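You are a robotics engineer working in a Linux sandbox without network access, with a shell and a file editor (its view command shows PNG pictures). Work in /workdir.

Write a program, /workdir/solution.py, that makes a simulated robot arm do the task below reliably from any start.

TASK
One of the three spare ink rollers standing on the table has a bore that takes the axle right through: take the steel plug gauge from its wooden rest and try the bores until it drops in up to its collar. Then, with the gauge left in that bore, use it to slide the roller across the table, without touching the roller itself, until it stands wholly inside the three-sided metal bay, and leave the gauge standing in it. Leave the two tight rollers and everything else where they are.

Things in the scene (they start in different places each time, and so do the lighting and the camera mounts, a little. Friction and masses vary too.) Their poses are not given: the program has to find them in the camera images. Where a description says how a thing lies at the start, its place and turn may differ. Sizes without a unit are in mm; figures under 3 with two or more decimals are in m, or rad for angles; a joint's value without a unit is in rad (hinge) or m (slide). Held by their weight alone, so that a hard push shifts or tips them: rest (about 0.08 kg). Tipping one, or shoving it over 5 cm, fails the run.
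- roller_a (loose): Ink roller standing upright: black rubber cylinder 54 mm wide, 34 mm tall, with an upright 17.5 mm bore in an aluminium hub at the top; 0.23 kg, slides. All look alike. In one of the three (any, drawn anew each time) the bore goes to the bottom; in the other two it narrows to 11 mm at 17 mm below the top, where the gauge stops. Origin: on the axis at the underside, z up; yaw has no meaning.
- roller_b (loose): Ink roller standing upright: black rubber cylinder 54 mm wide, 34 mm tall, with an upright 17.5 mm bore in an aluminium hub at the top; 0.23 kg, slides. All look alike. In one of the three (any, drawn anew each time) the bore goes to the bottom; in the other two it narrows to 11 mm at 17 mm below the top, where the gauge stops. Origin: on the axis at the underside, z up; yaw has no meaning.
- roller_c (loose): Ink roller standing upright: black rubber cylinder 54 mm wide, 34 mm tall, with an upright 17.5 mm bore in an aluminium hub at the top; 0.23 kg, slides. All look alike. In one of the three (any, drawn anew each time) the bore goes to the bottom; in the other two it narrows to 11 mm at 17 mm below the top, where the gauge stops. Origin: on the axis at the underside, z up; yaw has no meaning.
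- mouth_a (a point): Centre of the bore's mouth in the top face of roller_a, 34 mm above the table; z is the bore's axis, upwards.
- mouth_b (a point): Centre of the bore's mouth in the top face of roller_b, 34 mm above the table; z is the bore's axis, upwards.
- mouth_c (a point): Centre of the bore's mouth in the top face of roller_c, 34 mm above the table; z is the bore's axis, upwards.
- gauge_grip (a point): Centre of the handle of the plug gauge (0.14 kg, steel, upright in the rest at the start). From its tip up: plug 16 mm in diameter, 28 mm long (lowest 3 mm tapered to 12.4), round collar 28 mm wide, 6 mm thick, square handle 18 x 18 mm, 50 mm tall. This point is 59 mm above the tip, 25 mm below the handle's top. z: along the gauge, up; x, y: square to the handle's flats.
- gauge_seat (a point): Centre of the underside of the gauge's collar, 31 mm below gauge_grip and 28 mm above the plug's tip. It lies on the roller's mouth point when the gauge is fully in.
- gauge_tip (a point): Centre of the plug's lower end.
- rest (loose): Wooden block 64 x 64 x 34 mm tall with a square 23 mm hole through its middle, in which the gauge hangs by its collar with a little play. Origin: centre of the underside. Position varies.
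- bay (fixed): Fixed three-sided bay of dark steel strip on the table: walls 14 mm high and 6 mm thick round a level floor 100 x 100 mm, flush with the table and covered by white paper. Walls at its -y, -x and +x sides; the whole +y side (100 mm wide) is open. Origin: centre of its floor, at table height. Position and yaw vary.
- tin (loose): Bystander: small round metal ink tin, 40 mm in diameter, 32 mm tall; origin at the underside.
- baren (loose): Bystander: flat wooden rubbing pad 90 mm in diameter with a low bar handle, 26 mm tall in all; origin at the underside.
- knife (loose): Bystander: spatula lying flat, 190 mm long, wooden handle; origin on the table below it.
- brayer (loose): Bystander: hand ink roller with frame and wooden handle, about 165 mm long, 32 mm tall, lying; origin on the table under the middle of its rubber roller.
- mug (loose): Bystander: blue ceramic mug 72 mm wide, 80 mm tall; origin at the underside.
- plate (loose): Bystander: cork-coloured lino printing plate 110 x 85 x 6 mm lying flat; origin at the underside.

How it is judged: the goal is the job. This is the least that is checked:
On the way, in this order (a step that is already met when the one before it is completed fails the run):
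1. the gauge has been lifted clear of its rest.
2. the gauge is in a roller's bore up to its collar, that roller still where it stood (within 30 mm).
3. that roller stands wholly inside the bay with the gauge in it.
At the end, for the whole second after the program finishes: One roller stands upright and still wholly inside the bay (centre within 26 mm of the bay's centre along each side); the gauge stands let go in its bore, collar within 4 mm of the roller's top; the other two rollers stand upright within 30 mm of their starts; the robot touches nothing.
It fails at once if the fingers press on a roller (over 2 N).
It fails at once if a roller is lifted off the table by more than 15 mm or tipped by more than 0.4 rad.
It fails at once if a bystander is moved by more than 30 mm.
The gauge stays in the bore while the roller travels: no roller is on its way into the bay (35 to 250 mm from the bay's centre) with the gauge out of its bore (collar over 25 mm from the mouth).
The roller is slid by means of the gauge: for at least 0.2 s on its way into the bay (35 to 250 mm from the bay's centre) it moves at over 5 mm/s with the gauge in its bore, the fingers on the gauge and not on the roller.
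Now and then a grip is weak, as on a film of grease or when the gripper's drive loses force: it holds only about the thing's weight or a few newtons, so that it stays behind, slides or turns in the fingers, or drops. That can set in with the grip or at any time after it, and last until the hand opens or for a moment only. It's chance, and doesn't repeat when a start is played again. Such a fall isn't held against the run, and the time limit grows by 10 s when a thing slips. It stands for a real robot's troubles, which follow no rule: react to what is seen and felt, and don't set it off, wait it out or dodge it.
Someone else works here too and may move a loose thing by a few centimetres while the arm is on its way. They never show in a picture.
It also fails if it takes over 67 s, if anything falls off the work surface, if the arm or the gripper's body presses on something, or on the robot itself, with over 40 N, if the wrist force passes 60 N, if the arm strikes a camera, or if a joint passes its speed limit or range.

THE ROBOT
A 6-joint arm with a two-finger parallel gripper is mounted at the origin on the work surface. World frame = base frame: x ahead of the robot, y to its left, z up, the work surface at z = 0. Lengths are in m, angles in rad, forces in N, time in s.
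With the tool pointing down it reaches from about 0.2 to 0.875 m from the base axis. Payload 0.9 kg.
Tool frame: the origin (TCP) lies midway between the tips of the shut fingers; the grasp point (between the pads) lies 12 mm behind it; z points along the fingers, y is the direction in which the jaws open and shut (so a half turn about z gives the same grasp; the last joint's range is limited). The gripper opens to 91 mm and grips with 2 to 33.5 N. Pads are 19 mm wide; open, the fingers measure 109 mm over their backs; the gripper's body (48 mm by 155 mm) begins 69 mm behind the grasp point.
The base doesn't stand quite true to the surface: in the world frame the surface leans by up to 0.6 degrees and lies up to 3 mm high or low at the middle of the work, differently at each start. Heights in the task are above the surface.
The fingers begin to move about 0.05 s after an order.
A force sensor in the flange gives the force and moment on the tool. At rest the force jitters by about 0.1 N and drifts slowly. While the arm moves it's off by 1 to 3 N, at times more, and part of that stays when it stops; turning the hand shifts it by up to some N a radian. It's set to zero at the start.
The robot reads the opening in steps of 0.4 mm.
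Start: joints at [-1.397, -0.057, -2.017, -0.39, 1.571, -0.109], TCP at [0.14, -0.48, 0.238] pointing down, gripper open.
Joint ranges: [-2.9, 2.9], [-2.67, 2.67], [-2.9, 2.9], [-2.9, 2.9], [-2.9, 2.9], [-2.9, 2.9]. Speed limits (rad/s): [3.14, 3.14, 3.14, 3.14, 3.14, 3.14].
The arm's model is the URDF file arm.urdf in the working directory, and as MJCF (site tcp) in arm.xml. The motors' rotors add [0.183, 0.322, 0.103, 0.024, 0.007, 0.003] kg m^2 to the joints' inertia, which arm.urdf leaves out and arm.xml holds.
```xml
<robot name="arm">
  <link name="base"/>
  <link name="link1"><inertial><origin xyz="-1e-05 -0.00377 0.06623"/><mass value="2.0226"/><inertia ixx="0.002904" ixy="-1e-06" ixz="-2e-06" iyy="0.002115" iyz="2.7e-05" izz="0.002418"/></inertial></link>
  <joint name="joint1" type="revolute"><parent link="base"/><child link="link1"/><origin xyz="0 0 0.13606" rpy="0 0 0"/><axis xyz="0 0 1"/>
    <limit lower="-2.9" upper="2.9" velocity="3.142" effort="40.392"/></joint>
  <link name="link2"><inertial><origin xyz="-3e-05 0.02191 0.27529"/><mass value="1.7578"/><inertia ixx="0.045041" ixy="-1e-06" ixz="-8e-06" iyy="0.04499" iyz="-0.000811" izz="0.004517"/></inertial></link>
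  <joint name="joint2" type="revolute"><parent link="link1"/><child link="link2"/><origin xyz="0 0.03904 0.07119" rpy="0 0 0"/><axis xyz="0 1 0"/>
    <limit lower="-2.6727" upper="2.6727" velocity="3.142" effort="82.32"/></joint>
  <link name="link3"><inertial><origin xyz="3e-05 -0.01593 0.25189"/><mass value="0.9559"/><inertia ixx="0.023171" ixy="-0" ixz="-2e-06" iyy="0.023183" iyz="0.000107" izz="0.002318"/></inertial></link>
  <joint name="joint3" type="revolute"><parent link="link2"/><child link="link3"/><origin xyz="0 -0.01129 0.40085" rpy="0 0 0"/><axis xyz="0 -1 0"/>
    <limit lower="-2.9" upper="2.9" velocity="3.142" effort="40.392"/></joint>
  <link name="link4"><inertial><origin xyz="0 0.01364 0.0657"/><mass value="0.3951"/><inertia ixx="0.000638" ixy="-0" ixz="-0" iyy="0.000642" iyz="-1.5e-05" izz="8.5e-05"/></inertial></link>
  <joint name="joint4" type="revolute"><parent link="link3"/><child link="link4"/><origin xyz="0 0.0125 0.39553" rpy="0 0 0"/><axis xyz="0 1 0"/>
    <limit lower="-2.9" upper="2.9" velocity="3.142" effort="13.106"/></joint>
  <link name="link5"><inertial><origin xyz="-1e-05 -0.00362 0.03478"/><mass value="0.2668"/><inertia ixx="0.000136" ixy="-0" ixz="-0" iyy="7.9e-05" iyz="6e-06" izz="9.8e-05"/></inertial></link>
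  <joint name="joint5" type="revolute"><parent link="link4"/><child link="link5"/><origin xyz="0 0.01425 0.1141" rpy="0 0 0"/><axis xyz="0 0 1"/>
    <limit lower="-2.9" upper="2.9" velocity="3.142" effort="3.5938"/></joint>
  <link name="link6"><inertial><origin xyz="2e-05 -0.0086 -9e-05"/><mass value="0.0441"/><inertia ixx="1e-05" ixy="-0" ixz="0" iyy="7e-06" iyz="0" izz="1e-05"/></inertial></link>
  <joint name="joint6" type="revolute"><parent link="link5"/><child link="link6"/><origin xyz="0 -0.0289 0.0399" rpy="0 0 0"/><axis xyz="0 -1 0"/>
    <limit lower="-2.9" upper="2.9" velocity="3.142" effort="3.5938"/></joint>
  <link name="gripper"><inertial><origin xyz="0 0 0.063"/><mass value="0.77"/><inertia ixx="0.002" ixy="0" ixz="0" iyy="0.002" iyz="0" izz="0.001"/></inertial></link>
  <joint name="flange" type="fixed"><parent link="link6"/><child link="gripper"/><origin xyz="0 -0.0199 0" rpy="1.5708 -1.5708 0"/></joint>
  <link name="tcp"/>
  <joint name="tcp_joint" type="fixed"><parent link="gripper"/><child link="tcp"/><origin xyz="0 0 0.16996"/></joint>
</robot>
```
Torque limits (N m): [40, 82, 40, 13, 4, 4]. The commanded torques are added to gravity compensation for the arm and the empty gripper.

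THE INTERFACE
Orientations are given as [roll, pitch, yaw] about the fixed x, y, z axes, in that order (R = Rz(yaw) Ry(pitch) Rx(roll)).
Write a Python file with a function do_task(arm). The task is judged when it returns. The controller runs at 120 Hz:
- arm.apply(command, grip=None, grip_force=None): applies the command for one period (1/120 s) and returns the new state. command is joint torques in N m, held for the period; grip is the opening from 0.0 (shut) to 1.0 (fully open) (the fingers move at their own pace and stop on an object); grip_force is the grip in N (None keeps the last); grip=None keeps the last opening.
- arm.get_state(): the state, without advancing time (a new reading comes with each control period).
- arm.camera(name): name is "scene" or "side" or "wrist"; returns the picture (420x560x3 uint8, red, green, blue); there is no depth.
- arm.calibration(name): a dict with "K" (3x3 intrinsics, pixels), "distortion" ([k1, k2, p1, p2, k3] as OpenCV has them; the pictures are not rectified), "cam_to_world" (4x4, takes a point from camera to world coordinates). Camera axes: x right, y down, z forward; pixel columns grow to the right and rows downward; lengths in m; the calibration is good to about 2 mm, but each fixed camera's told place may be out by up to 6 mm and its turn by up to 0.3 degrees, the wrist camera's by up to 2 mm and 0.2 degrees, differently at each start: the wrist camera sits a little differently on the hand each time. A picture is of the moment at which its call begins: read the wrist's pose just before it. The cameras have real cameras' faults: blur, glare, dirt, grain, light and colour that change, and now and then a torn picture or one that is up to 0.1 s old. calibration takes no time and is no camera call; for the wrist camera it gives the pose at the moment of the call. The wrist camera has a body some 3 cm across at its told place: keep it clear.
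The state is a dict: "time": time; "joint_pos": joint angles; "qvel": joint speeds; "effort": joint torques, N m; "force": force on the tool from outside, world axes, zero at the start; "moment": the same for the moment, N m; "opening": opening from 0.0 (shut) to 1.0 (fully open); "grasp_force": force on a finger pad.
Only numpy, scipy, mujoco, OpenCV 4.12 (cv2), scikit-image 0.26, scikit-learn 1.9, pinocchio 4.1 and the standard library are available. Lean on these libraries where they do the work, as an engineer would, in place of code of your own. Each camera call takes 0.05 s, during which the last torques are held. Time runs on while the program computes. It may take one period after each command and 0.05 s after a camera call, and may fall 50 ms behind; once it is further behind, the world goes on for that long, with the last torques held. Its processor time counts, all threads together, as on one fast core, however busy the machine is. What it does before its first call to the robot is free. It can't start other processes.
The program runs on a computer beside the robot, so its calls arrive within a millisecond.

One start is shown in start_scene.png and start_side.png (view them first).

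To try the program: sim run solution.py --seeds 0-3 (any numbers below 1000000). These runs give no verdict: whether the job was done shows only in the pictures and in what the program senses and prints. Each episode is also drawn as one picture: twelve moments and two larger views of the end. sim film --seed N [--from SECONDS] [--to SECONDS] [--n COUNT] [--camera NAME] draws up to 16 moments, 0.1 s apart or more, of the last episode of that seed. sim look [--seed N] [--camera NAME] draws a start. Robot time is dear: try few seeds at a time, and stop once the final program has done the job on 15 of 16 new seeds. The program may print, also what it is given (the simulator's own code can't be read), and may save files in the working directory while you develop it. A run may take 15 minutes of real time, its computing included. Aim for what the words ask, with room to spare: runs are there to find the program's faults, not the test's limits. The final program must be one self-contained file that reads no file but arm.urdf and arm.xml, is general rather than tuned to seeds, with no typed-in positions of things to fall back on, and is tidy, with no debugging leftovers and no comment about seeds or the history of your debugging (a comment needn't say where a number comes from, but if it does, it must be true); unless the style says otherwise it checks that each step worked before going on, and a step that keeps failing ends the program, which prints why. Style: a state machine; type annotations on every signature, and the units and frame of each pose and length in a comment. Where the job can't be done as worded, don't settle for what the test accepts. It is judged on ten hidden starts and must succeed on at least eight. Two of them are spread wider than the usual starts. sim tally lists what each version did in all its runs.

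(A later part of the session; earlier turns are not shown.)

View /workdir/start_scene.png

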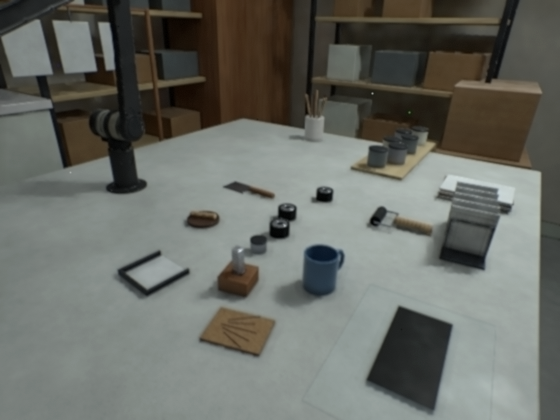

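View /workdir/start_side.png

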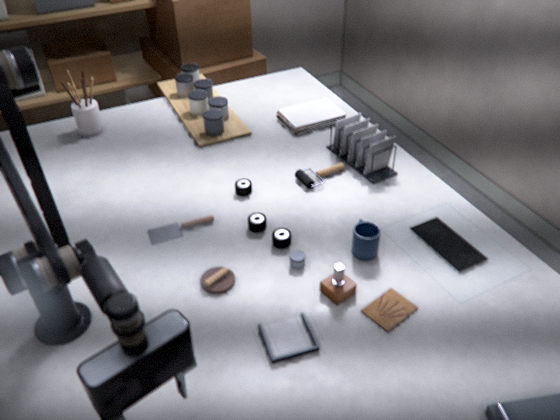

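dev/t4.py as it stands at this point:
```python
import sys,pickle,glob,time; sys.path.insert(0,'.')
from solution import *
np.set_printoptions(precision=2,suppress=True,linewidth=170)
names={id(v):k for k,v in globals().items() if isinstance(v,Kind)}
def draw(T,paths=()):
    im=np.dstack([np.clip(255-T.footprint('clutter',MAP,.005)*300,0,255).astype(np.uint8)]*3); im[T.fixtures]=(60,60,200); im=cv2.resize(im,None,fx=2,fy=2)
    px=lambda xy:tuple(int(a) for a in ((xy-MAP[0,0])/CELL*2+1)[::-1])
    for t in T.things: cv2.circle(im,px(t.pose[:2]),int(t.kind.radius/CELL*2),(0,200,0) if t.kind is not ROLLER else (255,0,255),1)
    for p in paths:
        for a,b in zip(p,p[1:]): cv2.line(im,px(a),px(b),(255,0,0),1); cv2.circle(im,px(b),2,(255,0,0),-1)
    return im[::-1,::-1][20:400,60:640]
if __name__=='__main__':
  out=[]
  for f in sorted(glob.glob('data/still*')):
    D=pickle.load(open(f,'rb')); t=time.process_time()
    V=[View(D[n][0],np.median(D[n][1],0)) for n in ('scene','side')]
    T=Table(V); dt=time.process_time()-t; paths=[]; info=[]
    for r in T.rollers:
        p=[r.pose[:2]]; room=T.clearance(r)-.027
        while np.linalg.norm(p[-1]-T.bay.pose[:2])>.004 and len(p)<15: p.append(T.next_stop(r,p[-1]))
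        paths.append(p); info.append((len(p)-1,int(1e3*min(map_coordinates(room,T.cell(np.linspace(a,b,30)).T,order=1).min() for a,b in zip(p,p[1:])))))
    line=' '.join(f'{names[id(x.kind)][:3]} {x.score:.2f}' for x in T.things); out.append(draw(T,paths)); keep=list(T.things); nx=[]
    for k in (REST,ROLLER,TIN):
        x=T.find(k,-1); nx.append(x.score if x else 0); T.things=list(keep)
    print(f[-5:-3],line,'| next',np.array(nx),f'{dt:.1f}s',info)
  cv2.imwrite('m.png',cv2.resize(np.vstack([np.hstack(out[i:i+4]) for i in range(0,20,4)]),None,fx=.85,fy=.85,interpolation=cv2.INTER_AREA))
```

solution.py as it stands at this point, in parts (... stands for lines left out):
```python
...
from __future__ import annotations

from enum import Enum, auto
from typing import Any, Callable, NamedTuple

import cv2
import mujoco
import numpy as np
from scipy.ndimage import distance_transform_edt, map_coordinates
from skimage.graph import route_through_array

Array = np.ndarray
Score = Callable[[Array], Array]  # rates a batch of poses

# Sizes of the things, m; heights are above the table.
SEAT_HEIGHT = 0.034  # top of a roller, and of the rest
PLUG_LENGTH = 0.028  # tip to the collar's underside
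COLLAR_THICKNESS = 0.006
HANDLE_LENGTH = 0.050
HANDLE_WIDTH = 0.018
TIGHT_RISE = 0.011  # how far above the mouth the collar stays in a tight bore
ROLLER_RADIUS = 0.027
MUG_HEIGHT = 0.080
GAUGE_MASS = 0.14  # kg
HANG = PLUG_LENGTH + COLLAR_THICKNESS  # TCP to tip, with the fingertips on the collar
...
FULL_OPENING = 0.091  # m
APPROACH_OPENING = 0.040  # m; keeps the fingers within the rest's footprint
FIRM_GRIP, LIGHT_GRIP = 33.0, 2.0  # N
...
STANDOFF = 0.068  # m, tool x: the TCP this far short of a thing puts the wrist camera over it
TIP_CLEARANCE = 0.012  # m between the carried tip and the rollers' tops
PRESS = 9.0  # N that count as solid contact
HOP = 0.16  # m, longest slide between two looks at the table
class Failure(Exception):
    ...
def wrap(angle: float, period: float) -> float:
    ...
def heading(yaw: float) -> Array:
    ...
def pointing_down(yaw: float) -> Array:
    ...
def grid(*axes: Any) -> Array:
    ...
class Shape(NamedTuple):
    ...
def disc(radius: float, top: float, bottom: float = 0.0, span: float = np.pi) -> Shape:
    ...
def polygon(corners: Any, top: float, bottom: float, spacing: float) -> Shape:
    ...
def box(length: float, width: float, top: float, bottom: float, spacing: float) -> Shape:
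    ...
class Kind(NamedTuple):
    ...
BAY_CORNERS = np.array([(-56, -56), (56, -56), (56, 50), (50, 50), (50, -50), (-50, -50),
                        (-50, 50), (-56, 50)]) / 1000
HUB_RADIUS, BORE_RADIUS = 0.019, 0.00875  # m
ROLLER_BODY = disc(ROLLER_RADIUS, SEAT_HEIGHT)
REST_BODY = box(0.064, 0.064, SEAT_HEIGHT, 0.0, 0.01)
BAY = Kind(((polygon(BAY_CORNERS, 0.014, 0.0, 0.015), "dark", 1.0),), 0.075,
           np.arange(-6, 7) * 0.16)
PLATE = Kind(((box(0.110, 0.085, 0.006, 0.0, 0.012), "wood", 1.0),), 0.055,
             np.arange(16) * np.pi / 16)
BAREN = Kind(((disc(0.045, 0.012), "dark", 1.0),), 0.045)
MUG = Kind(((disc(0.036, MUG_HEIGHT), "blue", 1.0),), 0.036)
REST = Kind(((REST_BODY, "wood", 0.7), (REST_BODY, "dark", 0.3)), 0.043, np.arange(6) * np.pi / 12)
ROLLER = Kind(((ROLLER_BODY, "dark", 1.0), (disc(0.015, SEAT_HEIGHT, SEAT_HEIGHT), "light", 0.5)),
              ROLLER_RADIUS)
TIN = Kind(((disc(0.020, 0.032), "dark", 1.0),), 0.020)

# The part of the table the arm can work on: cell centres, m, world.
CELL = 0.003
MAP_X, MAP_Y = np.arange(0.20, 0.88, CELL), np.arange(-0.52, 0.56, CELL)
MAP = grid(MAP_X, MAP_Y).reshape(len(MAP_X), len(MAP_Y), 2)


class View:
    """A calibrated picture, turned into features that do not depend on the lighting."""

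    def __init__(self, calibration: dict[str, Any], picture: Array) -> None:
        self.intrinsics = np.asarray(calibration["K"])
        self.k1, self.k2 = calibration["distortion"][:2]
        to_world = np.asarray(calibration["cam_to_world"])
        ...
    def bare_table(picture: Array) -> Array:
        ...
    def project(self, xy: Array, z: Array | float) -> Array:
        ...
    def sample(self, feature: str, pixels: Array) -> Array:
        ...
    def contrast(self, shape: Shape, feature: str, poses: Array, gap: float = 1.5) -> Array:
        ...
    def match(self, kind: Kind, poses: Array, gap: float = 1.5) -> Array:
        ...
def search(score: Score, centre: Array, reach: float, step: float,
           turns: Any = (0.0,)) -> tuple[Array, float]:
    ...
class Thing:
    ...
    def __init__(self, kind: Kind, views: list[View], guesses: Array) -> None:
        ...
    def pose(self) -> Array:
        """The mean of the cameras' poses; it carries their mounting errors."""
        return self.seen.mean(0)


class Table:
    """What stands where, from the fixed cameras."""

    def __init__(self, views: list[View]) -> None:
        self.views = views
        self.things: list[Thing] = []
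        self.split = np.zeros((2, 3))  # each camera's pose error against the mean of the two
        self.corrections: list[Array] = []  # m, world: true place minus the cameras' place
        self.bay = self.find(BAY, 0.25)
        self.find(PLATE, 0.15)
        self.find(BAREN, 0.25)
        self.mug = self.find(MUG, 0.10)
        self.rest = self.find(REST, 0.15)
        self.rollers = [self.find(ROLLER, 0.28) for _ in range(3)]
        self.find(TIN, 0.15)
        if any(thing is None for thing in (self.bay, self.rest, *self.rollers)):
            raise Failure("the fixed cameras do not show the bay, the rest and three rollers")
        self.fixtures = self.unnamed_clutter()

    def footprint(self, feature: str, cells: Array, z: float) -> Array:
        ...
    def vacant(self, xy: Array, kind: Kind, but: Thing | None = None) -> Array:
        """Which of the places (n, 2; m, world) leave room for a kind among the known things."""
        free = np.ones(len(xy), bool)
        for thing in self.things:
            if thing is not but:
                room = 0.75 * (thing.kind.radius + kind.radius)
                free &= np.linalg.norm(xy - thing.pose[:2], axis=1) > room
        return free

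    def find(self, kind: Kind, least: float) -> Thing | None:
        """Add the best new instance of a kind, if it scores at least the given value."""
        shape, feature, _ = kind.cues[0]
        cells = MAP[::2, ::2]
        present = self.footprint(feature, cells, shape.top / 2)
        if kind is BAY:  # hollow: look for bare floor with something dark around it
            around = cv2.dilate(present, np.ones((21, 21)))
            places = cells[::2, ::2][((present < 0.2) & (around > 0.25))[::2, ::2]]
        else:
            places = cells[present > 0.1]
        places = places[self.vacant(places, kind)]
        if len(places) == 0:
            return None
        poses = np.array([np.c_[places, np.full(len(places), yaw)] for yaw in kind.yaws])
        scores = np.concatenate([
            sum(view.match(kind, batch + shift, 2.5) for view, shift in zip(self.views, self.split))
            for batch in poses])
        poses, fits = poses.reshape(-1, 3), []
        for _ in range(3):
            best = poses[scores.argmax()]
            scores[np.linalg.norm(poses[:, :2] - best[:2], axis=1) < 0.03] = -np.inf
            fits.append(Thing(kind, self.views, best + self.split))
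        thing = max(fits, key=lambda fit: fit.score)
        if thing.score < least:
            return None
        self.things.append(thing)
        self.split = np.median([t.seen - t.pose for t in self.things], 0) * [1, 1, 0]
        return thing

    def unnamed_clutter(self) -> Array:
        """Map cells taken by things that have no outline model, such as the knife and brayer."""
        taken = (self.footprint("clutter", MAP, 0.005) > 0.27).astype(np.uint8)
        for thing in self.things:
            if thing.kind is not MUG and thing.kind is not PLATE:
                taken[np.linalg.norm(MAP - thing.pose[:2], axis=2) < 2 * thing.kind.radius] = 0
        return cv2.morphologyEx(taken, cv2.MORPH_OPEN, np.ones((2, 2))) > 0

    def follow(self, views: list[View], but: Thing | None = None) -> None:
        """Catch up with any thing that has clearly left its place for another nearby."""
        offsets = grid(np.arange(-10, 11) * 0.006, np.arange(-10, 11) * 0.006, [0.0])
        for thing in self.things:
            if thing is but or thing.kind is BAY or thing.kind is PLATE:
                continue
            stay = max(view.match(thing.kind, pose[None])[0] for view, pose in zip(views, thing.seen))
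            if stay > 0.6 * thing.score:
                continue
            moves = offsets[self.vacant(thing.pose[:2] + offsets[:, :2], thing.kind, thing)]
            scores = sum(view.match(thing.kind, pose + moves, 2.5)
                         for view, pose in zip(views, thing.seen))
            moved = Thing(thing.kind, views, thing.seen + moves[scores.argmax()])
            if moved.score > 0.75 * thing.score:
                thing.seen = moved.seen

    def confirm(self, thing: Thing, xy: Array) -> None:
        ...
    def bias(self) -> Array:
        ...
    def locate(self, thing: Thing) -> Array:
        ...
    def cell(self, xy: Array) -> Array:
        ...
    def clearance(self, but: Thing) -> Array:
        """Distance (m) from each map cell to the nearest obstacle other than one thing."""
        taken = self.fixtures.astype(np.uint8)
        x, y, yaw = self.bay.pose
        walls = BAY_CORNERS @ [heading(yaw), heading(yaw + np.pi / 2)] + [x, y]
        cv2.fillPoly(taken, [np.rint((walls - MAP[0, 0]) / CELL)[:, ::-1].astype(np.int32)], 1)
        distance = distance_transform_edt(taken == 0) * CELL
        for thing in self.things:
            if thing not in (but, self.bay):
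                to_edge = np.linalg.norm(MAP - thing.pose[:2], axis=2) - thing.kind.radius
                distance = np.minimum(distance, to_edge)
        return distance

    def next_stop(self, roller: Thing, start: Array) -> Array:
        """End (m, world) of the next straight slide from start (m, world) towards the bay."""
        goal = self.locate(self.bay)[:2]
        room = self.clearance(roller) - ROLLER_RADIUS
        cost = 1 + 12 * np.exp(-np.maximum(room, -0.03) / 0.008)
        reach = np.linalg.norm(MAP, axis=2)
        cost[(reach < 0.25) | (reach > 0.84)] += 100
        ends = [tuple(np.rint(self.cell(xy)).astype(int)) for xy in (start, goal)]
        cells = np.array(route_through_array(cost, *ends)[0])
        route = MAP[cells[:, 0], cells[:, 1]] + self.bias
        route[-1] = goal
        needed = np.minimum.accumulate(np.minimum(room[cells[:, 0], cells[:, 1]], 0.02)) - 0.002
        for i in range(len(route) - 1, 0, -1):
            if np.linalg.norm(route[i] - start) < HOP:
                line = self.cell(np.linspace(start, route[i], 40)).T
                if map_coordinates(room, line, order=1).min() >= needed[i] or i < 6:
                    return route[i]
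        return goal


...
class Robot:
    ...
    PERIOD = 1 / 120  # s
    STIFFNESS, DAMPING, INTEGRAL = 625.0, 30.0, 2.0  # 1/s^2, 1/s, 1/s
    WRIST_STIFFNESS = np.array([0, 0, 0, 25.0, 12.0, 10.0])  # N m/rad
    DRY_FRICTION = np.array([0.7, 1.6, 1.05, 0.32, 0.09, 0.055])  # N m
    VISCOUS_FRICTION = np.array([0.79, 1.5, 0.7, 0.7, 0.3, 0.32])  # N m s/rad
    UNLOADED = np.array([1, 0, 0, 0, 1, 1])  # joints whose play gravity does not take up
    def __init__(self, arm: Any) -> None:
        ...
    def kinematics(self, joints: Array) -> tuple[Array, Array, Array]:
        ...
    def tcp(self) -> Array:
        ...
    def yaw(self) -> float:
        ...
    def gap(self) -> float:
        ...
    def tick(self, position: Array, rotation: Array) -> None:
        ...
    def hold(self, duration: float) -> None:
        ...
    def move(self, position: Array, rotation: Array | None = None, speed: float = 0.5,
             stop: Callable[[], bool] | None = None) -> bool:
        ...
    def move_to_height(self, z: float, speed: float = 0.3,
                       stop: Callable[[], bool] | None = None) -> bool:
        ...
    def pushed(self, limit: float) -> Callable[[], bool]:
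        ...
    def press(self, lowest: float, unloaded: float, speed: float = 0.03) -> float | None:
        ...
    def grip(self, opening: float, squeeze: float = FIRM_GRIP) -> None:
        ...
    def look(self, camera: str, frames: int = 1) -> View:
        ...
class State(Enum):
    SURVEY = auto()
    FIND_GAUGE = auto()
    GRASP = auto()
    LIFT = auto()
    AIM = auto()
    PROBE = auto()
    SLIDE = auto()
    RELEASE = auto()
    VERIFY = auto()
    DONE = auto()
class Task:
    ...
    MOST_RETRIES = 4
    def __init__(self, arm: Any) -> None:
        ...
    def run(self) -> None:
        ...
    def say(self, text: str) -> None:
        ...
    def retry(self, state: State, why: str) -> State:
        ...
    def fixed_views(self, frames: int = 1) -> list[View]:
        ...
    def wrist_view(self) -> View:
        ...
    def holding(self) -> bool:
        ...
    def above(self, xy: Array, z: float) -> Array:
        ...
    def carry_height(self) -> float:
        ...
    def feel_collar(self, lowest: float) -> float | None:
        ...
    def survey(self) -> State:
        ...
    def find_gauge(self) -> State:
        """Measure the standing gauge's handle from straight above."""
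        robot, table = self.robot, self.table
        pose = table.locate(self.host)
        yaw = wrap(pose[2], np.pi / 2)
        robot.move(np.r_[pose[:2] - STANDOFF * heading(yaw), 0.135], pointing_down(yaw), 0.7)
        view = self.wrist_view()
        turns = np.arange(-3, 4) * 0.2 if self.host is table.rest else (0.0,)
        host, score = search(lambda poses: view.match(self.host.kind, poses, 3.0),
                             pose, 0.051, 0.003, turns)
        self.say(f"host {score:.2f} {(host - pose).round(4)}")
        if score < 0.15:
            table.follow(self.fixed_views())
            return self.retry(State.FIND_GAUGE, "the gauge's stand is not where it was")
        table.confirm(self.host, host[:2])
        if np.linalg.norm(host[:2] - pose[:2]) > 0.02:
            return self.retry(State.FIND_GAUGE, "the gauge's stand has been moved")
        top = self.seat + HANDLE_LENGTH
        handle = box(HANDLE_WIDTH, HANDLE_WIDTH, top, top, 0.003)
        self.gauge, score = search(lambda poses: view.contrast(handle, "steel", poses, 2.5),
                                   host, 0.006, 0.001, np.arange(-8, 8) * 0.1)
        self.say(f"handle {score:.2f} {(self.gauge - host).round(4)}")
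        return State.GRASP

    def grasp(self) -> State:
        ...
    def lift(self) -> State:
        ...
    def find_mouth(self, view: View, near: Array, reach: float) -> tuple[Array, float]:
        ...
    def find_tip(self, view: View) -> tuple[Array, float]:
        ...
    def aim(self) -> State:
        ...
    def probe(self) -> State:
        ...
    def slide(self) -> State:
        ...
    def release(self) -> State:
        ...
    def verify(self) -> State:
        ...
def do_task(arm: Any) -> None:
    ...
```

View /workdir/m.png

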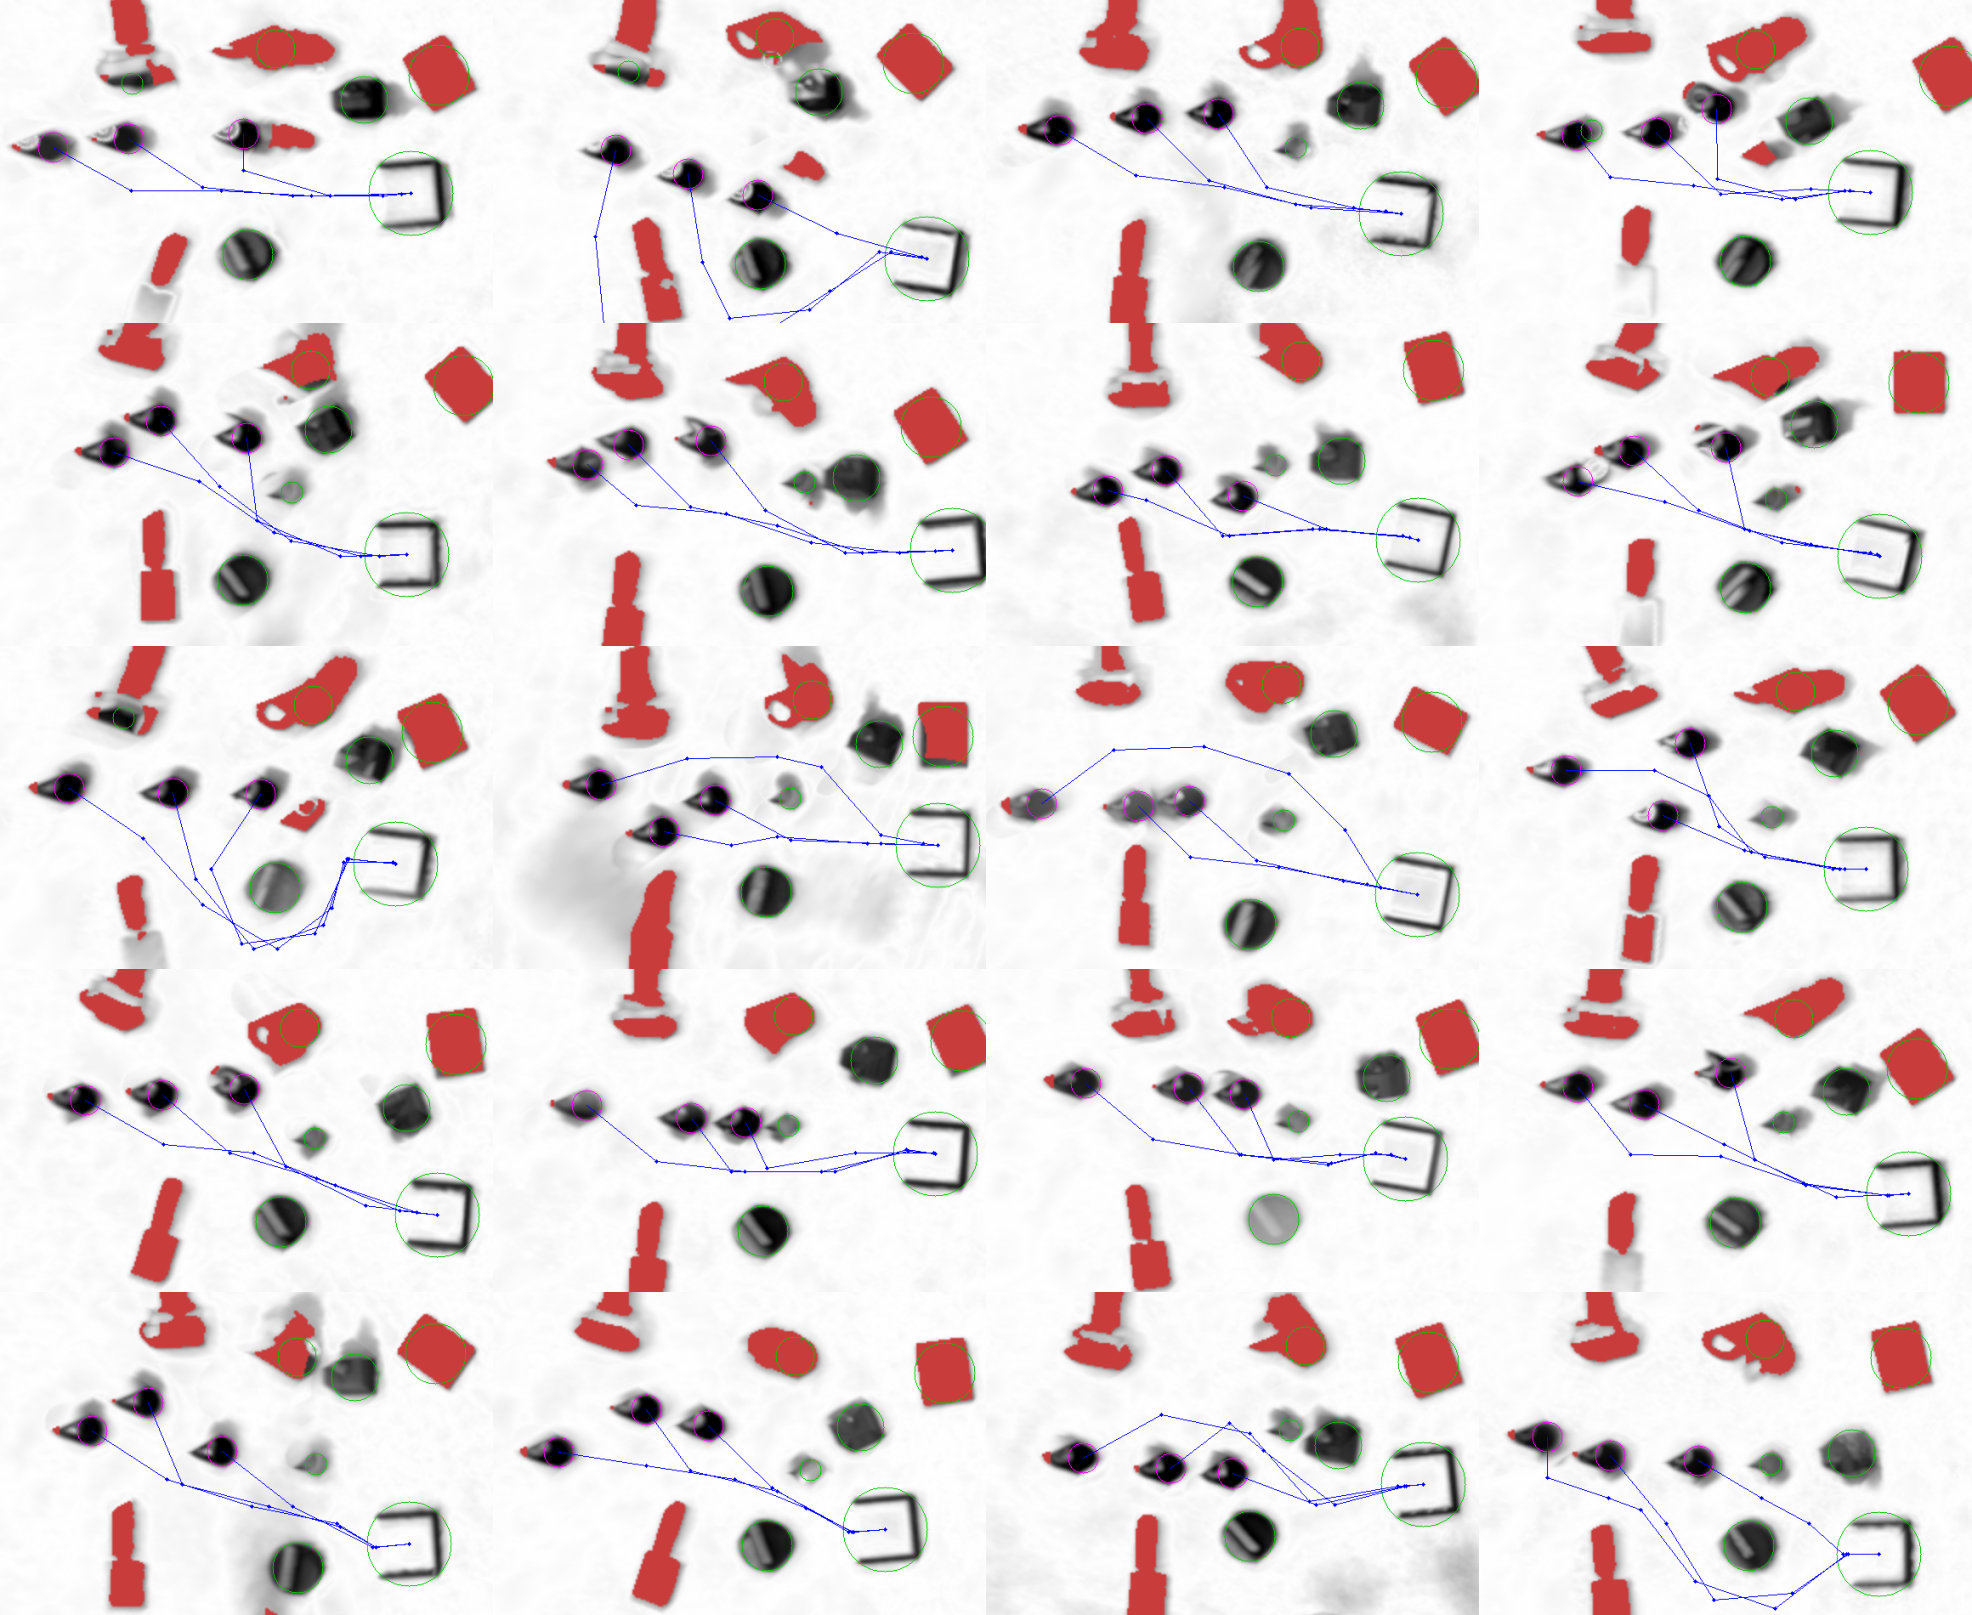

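```bash
cd /workdir; python - <<'E'
s=open('solution.py').read()
def rep(a,b):
    global s
    assert s.count(a)==1,(a,s.count(a)); s=s.replace(a,b)
a=s.index('def box('); b=s.index('# The part of the table the arm')
s=s[:a]+'''def rectangle(length: float, width: float, x: float = 0.0) -> Array:
    """Anticlockwise corners of a rectangle whose centre is at x; m, own frame."""
    return np.array([(-1, -1), (1, -1), (1, 1), (-1, 1)]) * [length / 2, width / 2] + [x, 0.0]


class Kind(NamedTuple):
    """How a sort of thing looks and how much room it takes."""

    cues: tuple[tuple[Shape, str, float], ...]  # outline, the feature that fills it, weight
    radius: float  # m, of the circle about its origin that no other thing can enter
    yaws: Any = (0.0,)  # rad, world: the turns worth trying
    parts: tuple[Array, ...] = ()  # polygons it covers (m, own frame), if it is not round


BAY_WALLS = np.array([(-56, -56), (56, -56), (56, 50), (50, 50), (50, -50), (-50, -50),
                      (-50, 50), (-56, 50)]) / 1000
REST_BLOCK, PLATE_SHEET = rectangle(0.064, 0.064), rectangle(0.110, 0.085)
KNIFE_HANDLE, KNIFE_BLADE = rectangle(0.100, 0.020), rectangle(0.080, 0.058, 0.100)
BRAYER_DRUM = rectangle(0.026, 0.075)
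HUB_RADIUS, BORE_RADIUS = 0.019, 0.00875  # m

BAY = Kind(((polygon(BAY_WALLS, 0.014, 0.0, 0.015), "dark", 1.0),), 0.056,
           np.arange(-6, 7) * 0.16, (BAY_WALLS,))
PLATE = Kind(((polygon(PLATE_SHEET, 0.006, 0.0, 0.012), "wood", 1.0),), 0.05,
             np.arange(16) * np.pi / 16, (PLATE_SHEET,))
BAREN = Kind(((disc(0.045, 0.012), "dark", 1.0),), 0.045)
MUG = Kind(((disc(0.036, MUG_HEIGHT), "blue", 1.0),), 0.036)
REST = Kind(((polygon(REST_BLOCK, SEAT_HEIGHT, 0.0, 0.01), "wood", 0.7),
             (polygon(REST_BLOCK, SEAT_HEIGHT, 0.0, 0.01), "dark", 0.3)), 0.035,
            np.arange(6) * np.pi / 12, (REST_BLOCK,))
ROLLER = Kind(((disc(ROLLER_RADIUS, SEAT_HEIGHT), "dark", 1.0),
               (disc(0.015, SEAT_HEIGHT, SEAT_HEIGHT), "light", 0.5)), ROLLER_RADIUS)
KNIFE = Kind(((polygon(KNIFE_HANDLE, 0.012, 0.002, 0.012), "wood", 0.7),
              (polygon(KNIFE_BLADE, 0.002, 0.0, 0.015), "clutter", 0.7)), 0.015,
             np.arange(32) * np.pi / 16, (KNIFE_HANDLE, KNIFE_BLADE))
BRAYER = Kind(((polygon(BRAYER_DRUM, 0.028, 0.004, 0.01), "dark", 1.0),), 0.045,
              np.arange(12) * np.pi / 12, (BRAYER_DRUM,))
TIN = Kind(((disc(0.020, 0.032), "dark", 1.0),), 0.020)

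'''+s[b:]
rep("        self.find(TIN, 0.15)\n","        self.find(KNIFE, 0.12)\n        self.find(BRAYER, 0.25)\n        self.find(TIN, 0.15)\n")
rep("room = 0.75 * (","room = 0.85 * (")
rep('''        thing = max(fits, key=lambda fit: fit.score)
        if thing.score < least:
            return None
''','''        fits = [fit for fit in fits if fit.score > least and self.vacant(fit.pose[None, :2], kind)[0]]
        if not fits:
            return None
        thing = max(fits, key=lambda fit: fit.score)
''')
a=s.index('    def unnamed_clutter'); b=s.index('    def follow')
s=s[:a]+'''    def unnamed_clutter(self) -> Array:
        """Map cells taken by what the outline models leave out, such as handles."""
        taken = self.footprint("clutter", MAP, 0.005) > 0.27
        for thing in self.things:
            if thing.kind is not MUG and thing.kind is not BRAYER:
                taken &= thing.distance() > 0.025  # its outline is known; the rest is shadow
        _, labels, stats, _ = cv2.connectedComponentsWithStats(taken.astype(np.uint8))
        return taken & (stats[labels, cv2.CC_STAT_AREA] * CELL ** 2 > 0.018 ** 2)

'''+s[b:]
rep('''        return self.seen.mean(0)
''','''        return self.seen.mean(0)

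    def distance(self) -> Array:
        """Distance (m) from each map cell to the thing."""
        x, y, yaw = self.pose
        if not self.kind.parts:
            return np.linalg.norm(MAP - [x, y], axis=2) - self.kind.radius
        free = np.ones(MAP.shape[:2], np.uint8)
        for part in self.kind.parts:
            corners = part @ [heading(yaw), heading(yaw + np.pi / 2)] + [x, y]
            cv2.fillPoly(free, [np.rint((corners - MAP[0, 0]) / CELL)[:, ::-1].astype(np.int32)], 0)
        return distance_to_zeros(free)
''')
rep('''class View:''','''def distance_to_zeros(free: Array) -> Array:
    """Distance (m) from each map cell to the nearest one that is not free."""
    return cv2.distanceTransform(free.astype(np.uint8), cv2.DIST_L2, 5) * CELL


class View:''')
a=s.index('        taken = self.fixtures.astype'); b=s.index('    def next_stop')
s=s[:a]+'''        others = [thing.distance() for thing in self.things if thing is not but]
        return np.min([distance_to_zeros(~self.fixtures), *others], 0)

'''+s[b:]
rep("from scipy.ndimage import distance_transform_edt, map_coordinates","from scipy.ndimage import map_coordinates")
rep("handle = box(HANDLE_WIDTH, HANDLE_WIDTH, top, top, 0.003)","handle = polygon(rectangle(HANDLE_WIDTH, HANDLE_WIDTH), top, top, 0.003)")
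open('solution.py','w').write(s)
s=open('dev/t4.py').read()
rep("    for t in T.things: cv2.circle(im,px(t.pose[:2]),int(t.kind.radius/CELL*2),(0,200,0) if t.kind is not ROLLER else (255,0,255),1)","    for t in T.things:\n        d=cv2.resize(t.distance(),None,fx=2,fy=2); im[(d>0.0005)&(d<.003)]=(0,200,0) if t.kind is not ROLLER else (255,0,255)")
open('dev/t4.py','w').write(s)
E
OMP_NUM_THREADS=1 python dev/t4.py
```

View /workdir/m.png

```text
02 BAY 0.44 PLA 0.35 BAR 0.42 MUG 0.24 RES 0.33 ROL 0.44 ROL 0.44 ROL 0.41 KNI 0.29 BRA 0.44 TIN 0.27 | next [0.1  0.2  0.26] 1.8s [(5, 20), (3, 18), (4, 20)]
03 BAY 0.44 PLA 0.35 BAR 0.43 MUG 0.14 RES 0.26 ROL 0.47 ROL 0.45 ROL 0.44 KNI 0.44 BRA 0.44 TIN 0.34 | next [0.15 0.25 0.26] 2.2s [(6, 9), (5, 18), (3, 18)]
04 BAY 0.44 PLA 0.38 BAR 0.45 MUG 0.20 RES 0.35 ROL 0.55 ROL 0.54 ROL 0.51 KNI 0.50 BRA 0.45 TIN 0.40 | next [0.12 0.24 0.34] 2.4s [(4, 20), (4, 20), (3, 20)]
05 BAY 0.45 PLA 0.35 BAR 0.46 MUG 0.24 RES 0.27 ROL 0.52 ROL 0.49 ROL 0.39 KNI 0.30 BRA 0.44 TIN 0.26 | next [0.1  0.22 0.32] 2.2s [(4, 18), (3, 20), (4, 18)]
06 BAY 0.42 PLA 0.36 BAR 0.44 MUG 0.22 RES 0.34 ROL 0.51 ROL 0.47 ROL 0.43 KNI 0.46 BRA 0.45 TIN 0.43 | next [0.11 0.2  0.28] 2.2s [(3, 19), (4, 21), (4, 21)]
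07 BAY 0.43 PLA 0.30 BAR 0.45 MUG 0.17 RES 0.27 ROL 0.44 ROL 0.43 ROL 0.38 KNI 0.47 BRA 0.41 TIN 0.39 | next [0.12 0.28 0.34] 2.0s [(4, 20), (4, 20), (5, 18)]
08 BAY 0.46 PLA 0.30 BAR 0.42 MUG 0.27 RES 0.28 ROL 0.52 ROL 0.46 ROL 0.46 KNI 0.42 BRA 0.44 TIN 0.36 | next [0.1  0.18 0.22] 2.1s [(3, 19), (4, 12), (5, 8)]
09 BAY 0.44 PLA 0.35 BAR 0.45 MUG 0.20 RES 0.28 ROL 0.46 ROL 0.44 ROL 0.42 KNI 0.30 BRA 0.44 TIN 0.39 | next [0.11 0.23 0.34] 1.8s [(3, 18), (4, 19), (4, 18)]
10 BAY 0.40 PLA 0.34 BAR 0.38 MUG 0.22 RES 0.28 ROL 0.51 ROL 0.50 ROL 0.48 KNI 0.34 BRA 0.44 TIN 0.30 | next [0.13 0.19 0.22] 2.0s [(6, 18), (5, 14), (4, 17)]
11 BAY 0.43 PLA 0.33 BAR 0.43 MUG 0.24 RES 0.34 ROL 0.51 ROL 0.47 ROL 0.43 KNI 0.44 BRA 0.43 TIN 0.46 | next [0.13 0.21 0.29] 2.4s [(6, 18), (4, 18), (3, 18)]
12 BAY 0.47 PLA 0.35 BAR 0.43 MUG 0.26 RES 0.33 ROL 0.48 ROL 0.45 ROL 0.43 KNI 0.46 BRA 0.46 TIN 0.45 | next [0.1  0.21 0.29] 1.9s [(6, 18), (3, 21), (4, 11)]
13 BAY 0.43 PLA 0.36 BAR 0.43 MUG 0.20 RES 0.30 ROL 0.50 ROL 0.49 ROL 0.47 KNI 0.39 BRA 0.44 TIN 0.35 | next [0.13 0.25 0.33] 1.7s [(5, 10), (4, 18), (3, 20)]
14 BAY 0.45 PLA 0.34 BAR 0.42 MUG 0.23 RES 0.30 ROL 0.51 ROL 0.50 ROL 0.48 KNI 0.46 BRA 0.45 TIN 0.46 | next [0.11 0.22 0.35] 2.2s [(5, 17), (4, 18), (3, 18)]
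15 BAY 0.47 PLA 0.29 BAR 0.44 MUG 0.26 RES 0.31 ROL 0.45 ROL 0.45 ROL 0.43 KNI 0.46 BRA 0.46 TIN 0.40 | next [0.11 0.22 0.34] 2.1s [(4, 18), (5, 20), (3, 18)]
16 BAY 0.46 PLA 0.32 BAR 0.33 MUG 0.26 RES 0.33 ROL 0.52 ROL 0.50 ROL 0.50 KNI 0.51 BRA 0.43 TIN 0.46 | next [0.11 0.22 0.3 ] 2.1s [(4, 18), (5, 18), (4, 18)]
17 BAY 0.44 PLA 0.34 BAR 0.42 MUG 0.16 RES 0.27 ROL 0.48 ROL 0.46 ROL 0.42 KNI 0.28 BRA 0.41 TIN 0.35 | next [0.12 0.23 0.23] 2.1s [(5, 18), (4, 18), (3, 19)]
18 BAY 0.43 PLA 0.32 BAR 0.40 MUG 0.24 RES 0.29 ROL 0.52 ROL 0.46 ROL 0.45 KNI 0.47 BRA 0.45 TIN 0.40 | next [0.11 0.2  0.29] 2.4s [(3, 20), (5, 18), (5, 18)]
19 BAY 0.48 PLA 0.31 BAR 0.45 MUG 0.27 RES 0.32 ROL 0.54 ROL 0.52 ROL 0.48 KNI 0.49 BRA 0.48 TIN 0.39 | next [0.1  0.21 0.35] 1.9s [(4, 14), (5, 14), (3, 14)]
20 BAY 0.46 PLA 0.34 BAR 0.44 MUG 0.31 RES 0.32 ROL 0.54 ROL 0.54 ROL 0.54 KNI 0.48 BRA 0.47 TIN 0.42 | next [0.13 0.22 0.32] 2.5s [(4, 9), (5, 9), (3, 20)]
21 BAY 0.44 PLA 0.27 BAR 0.45 MUG 0.23 RES 0.25 ROL 0.52 ROL 0.52 ROL 0.51 KNI 0.46 BRA 0.44 TIN 0.44 | next [0.11 0.27 0.31] 2.0s [(4, 12), (5, 18), (6, 18)]
```

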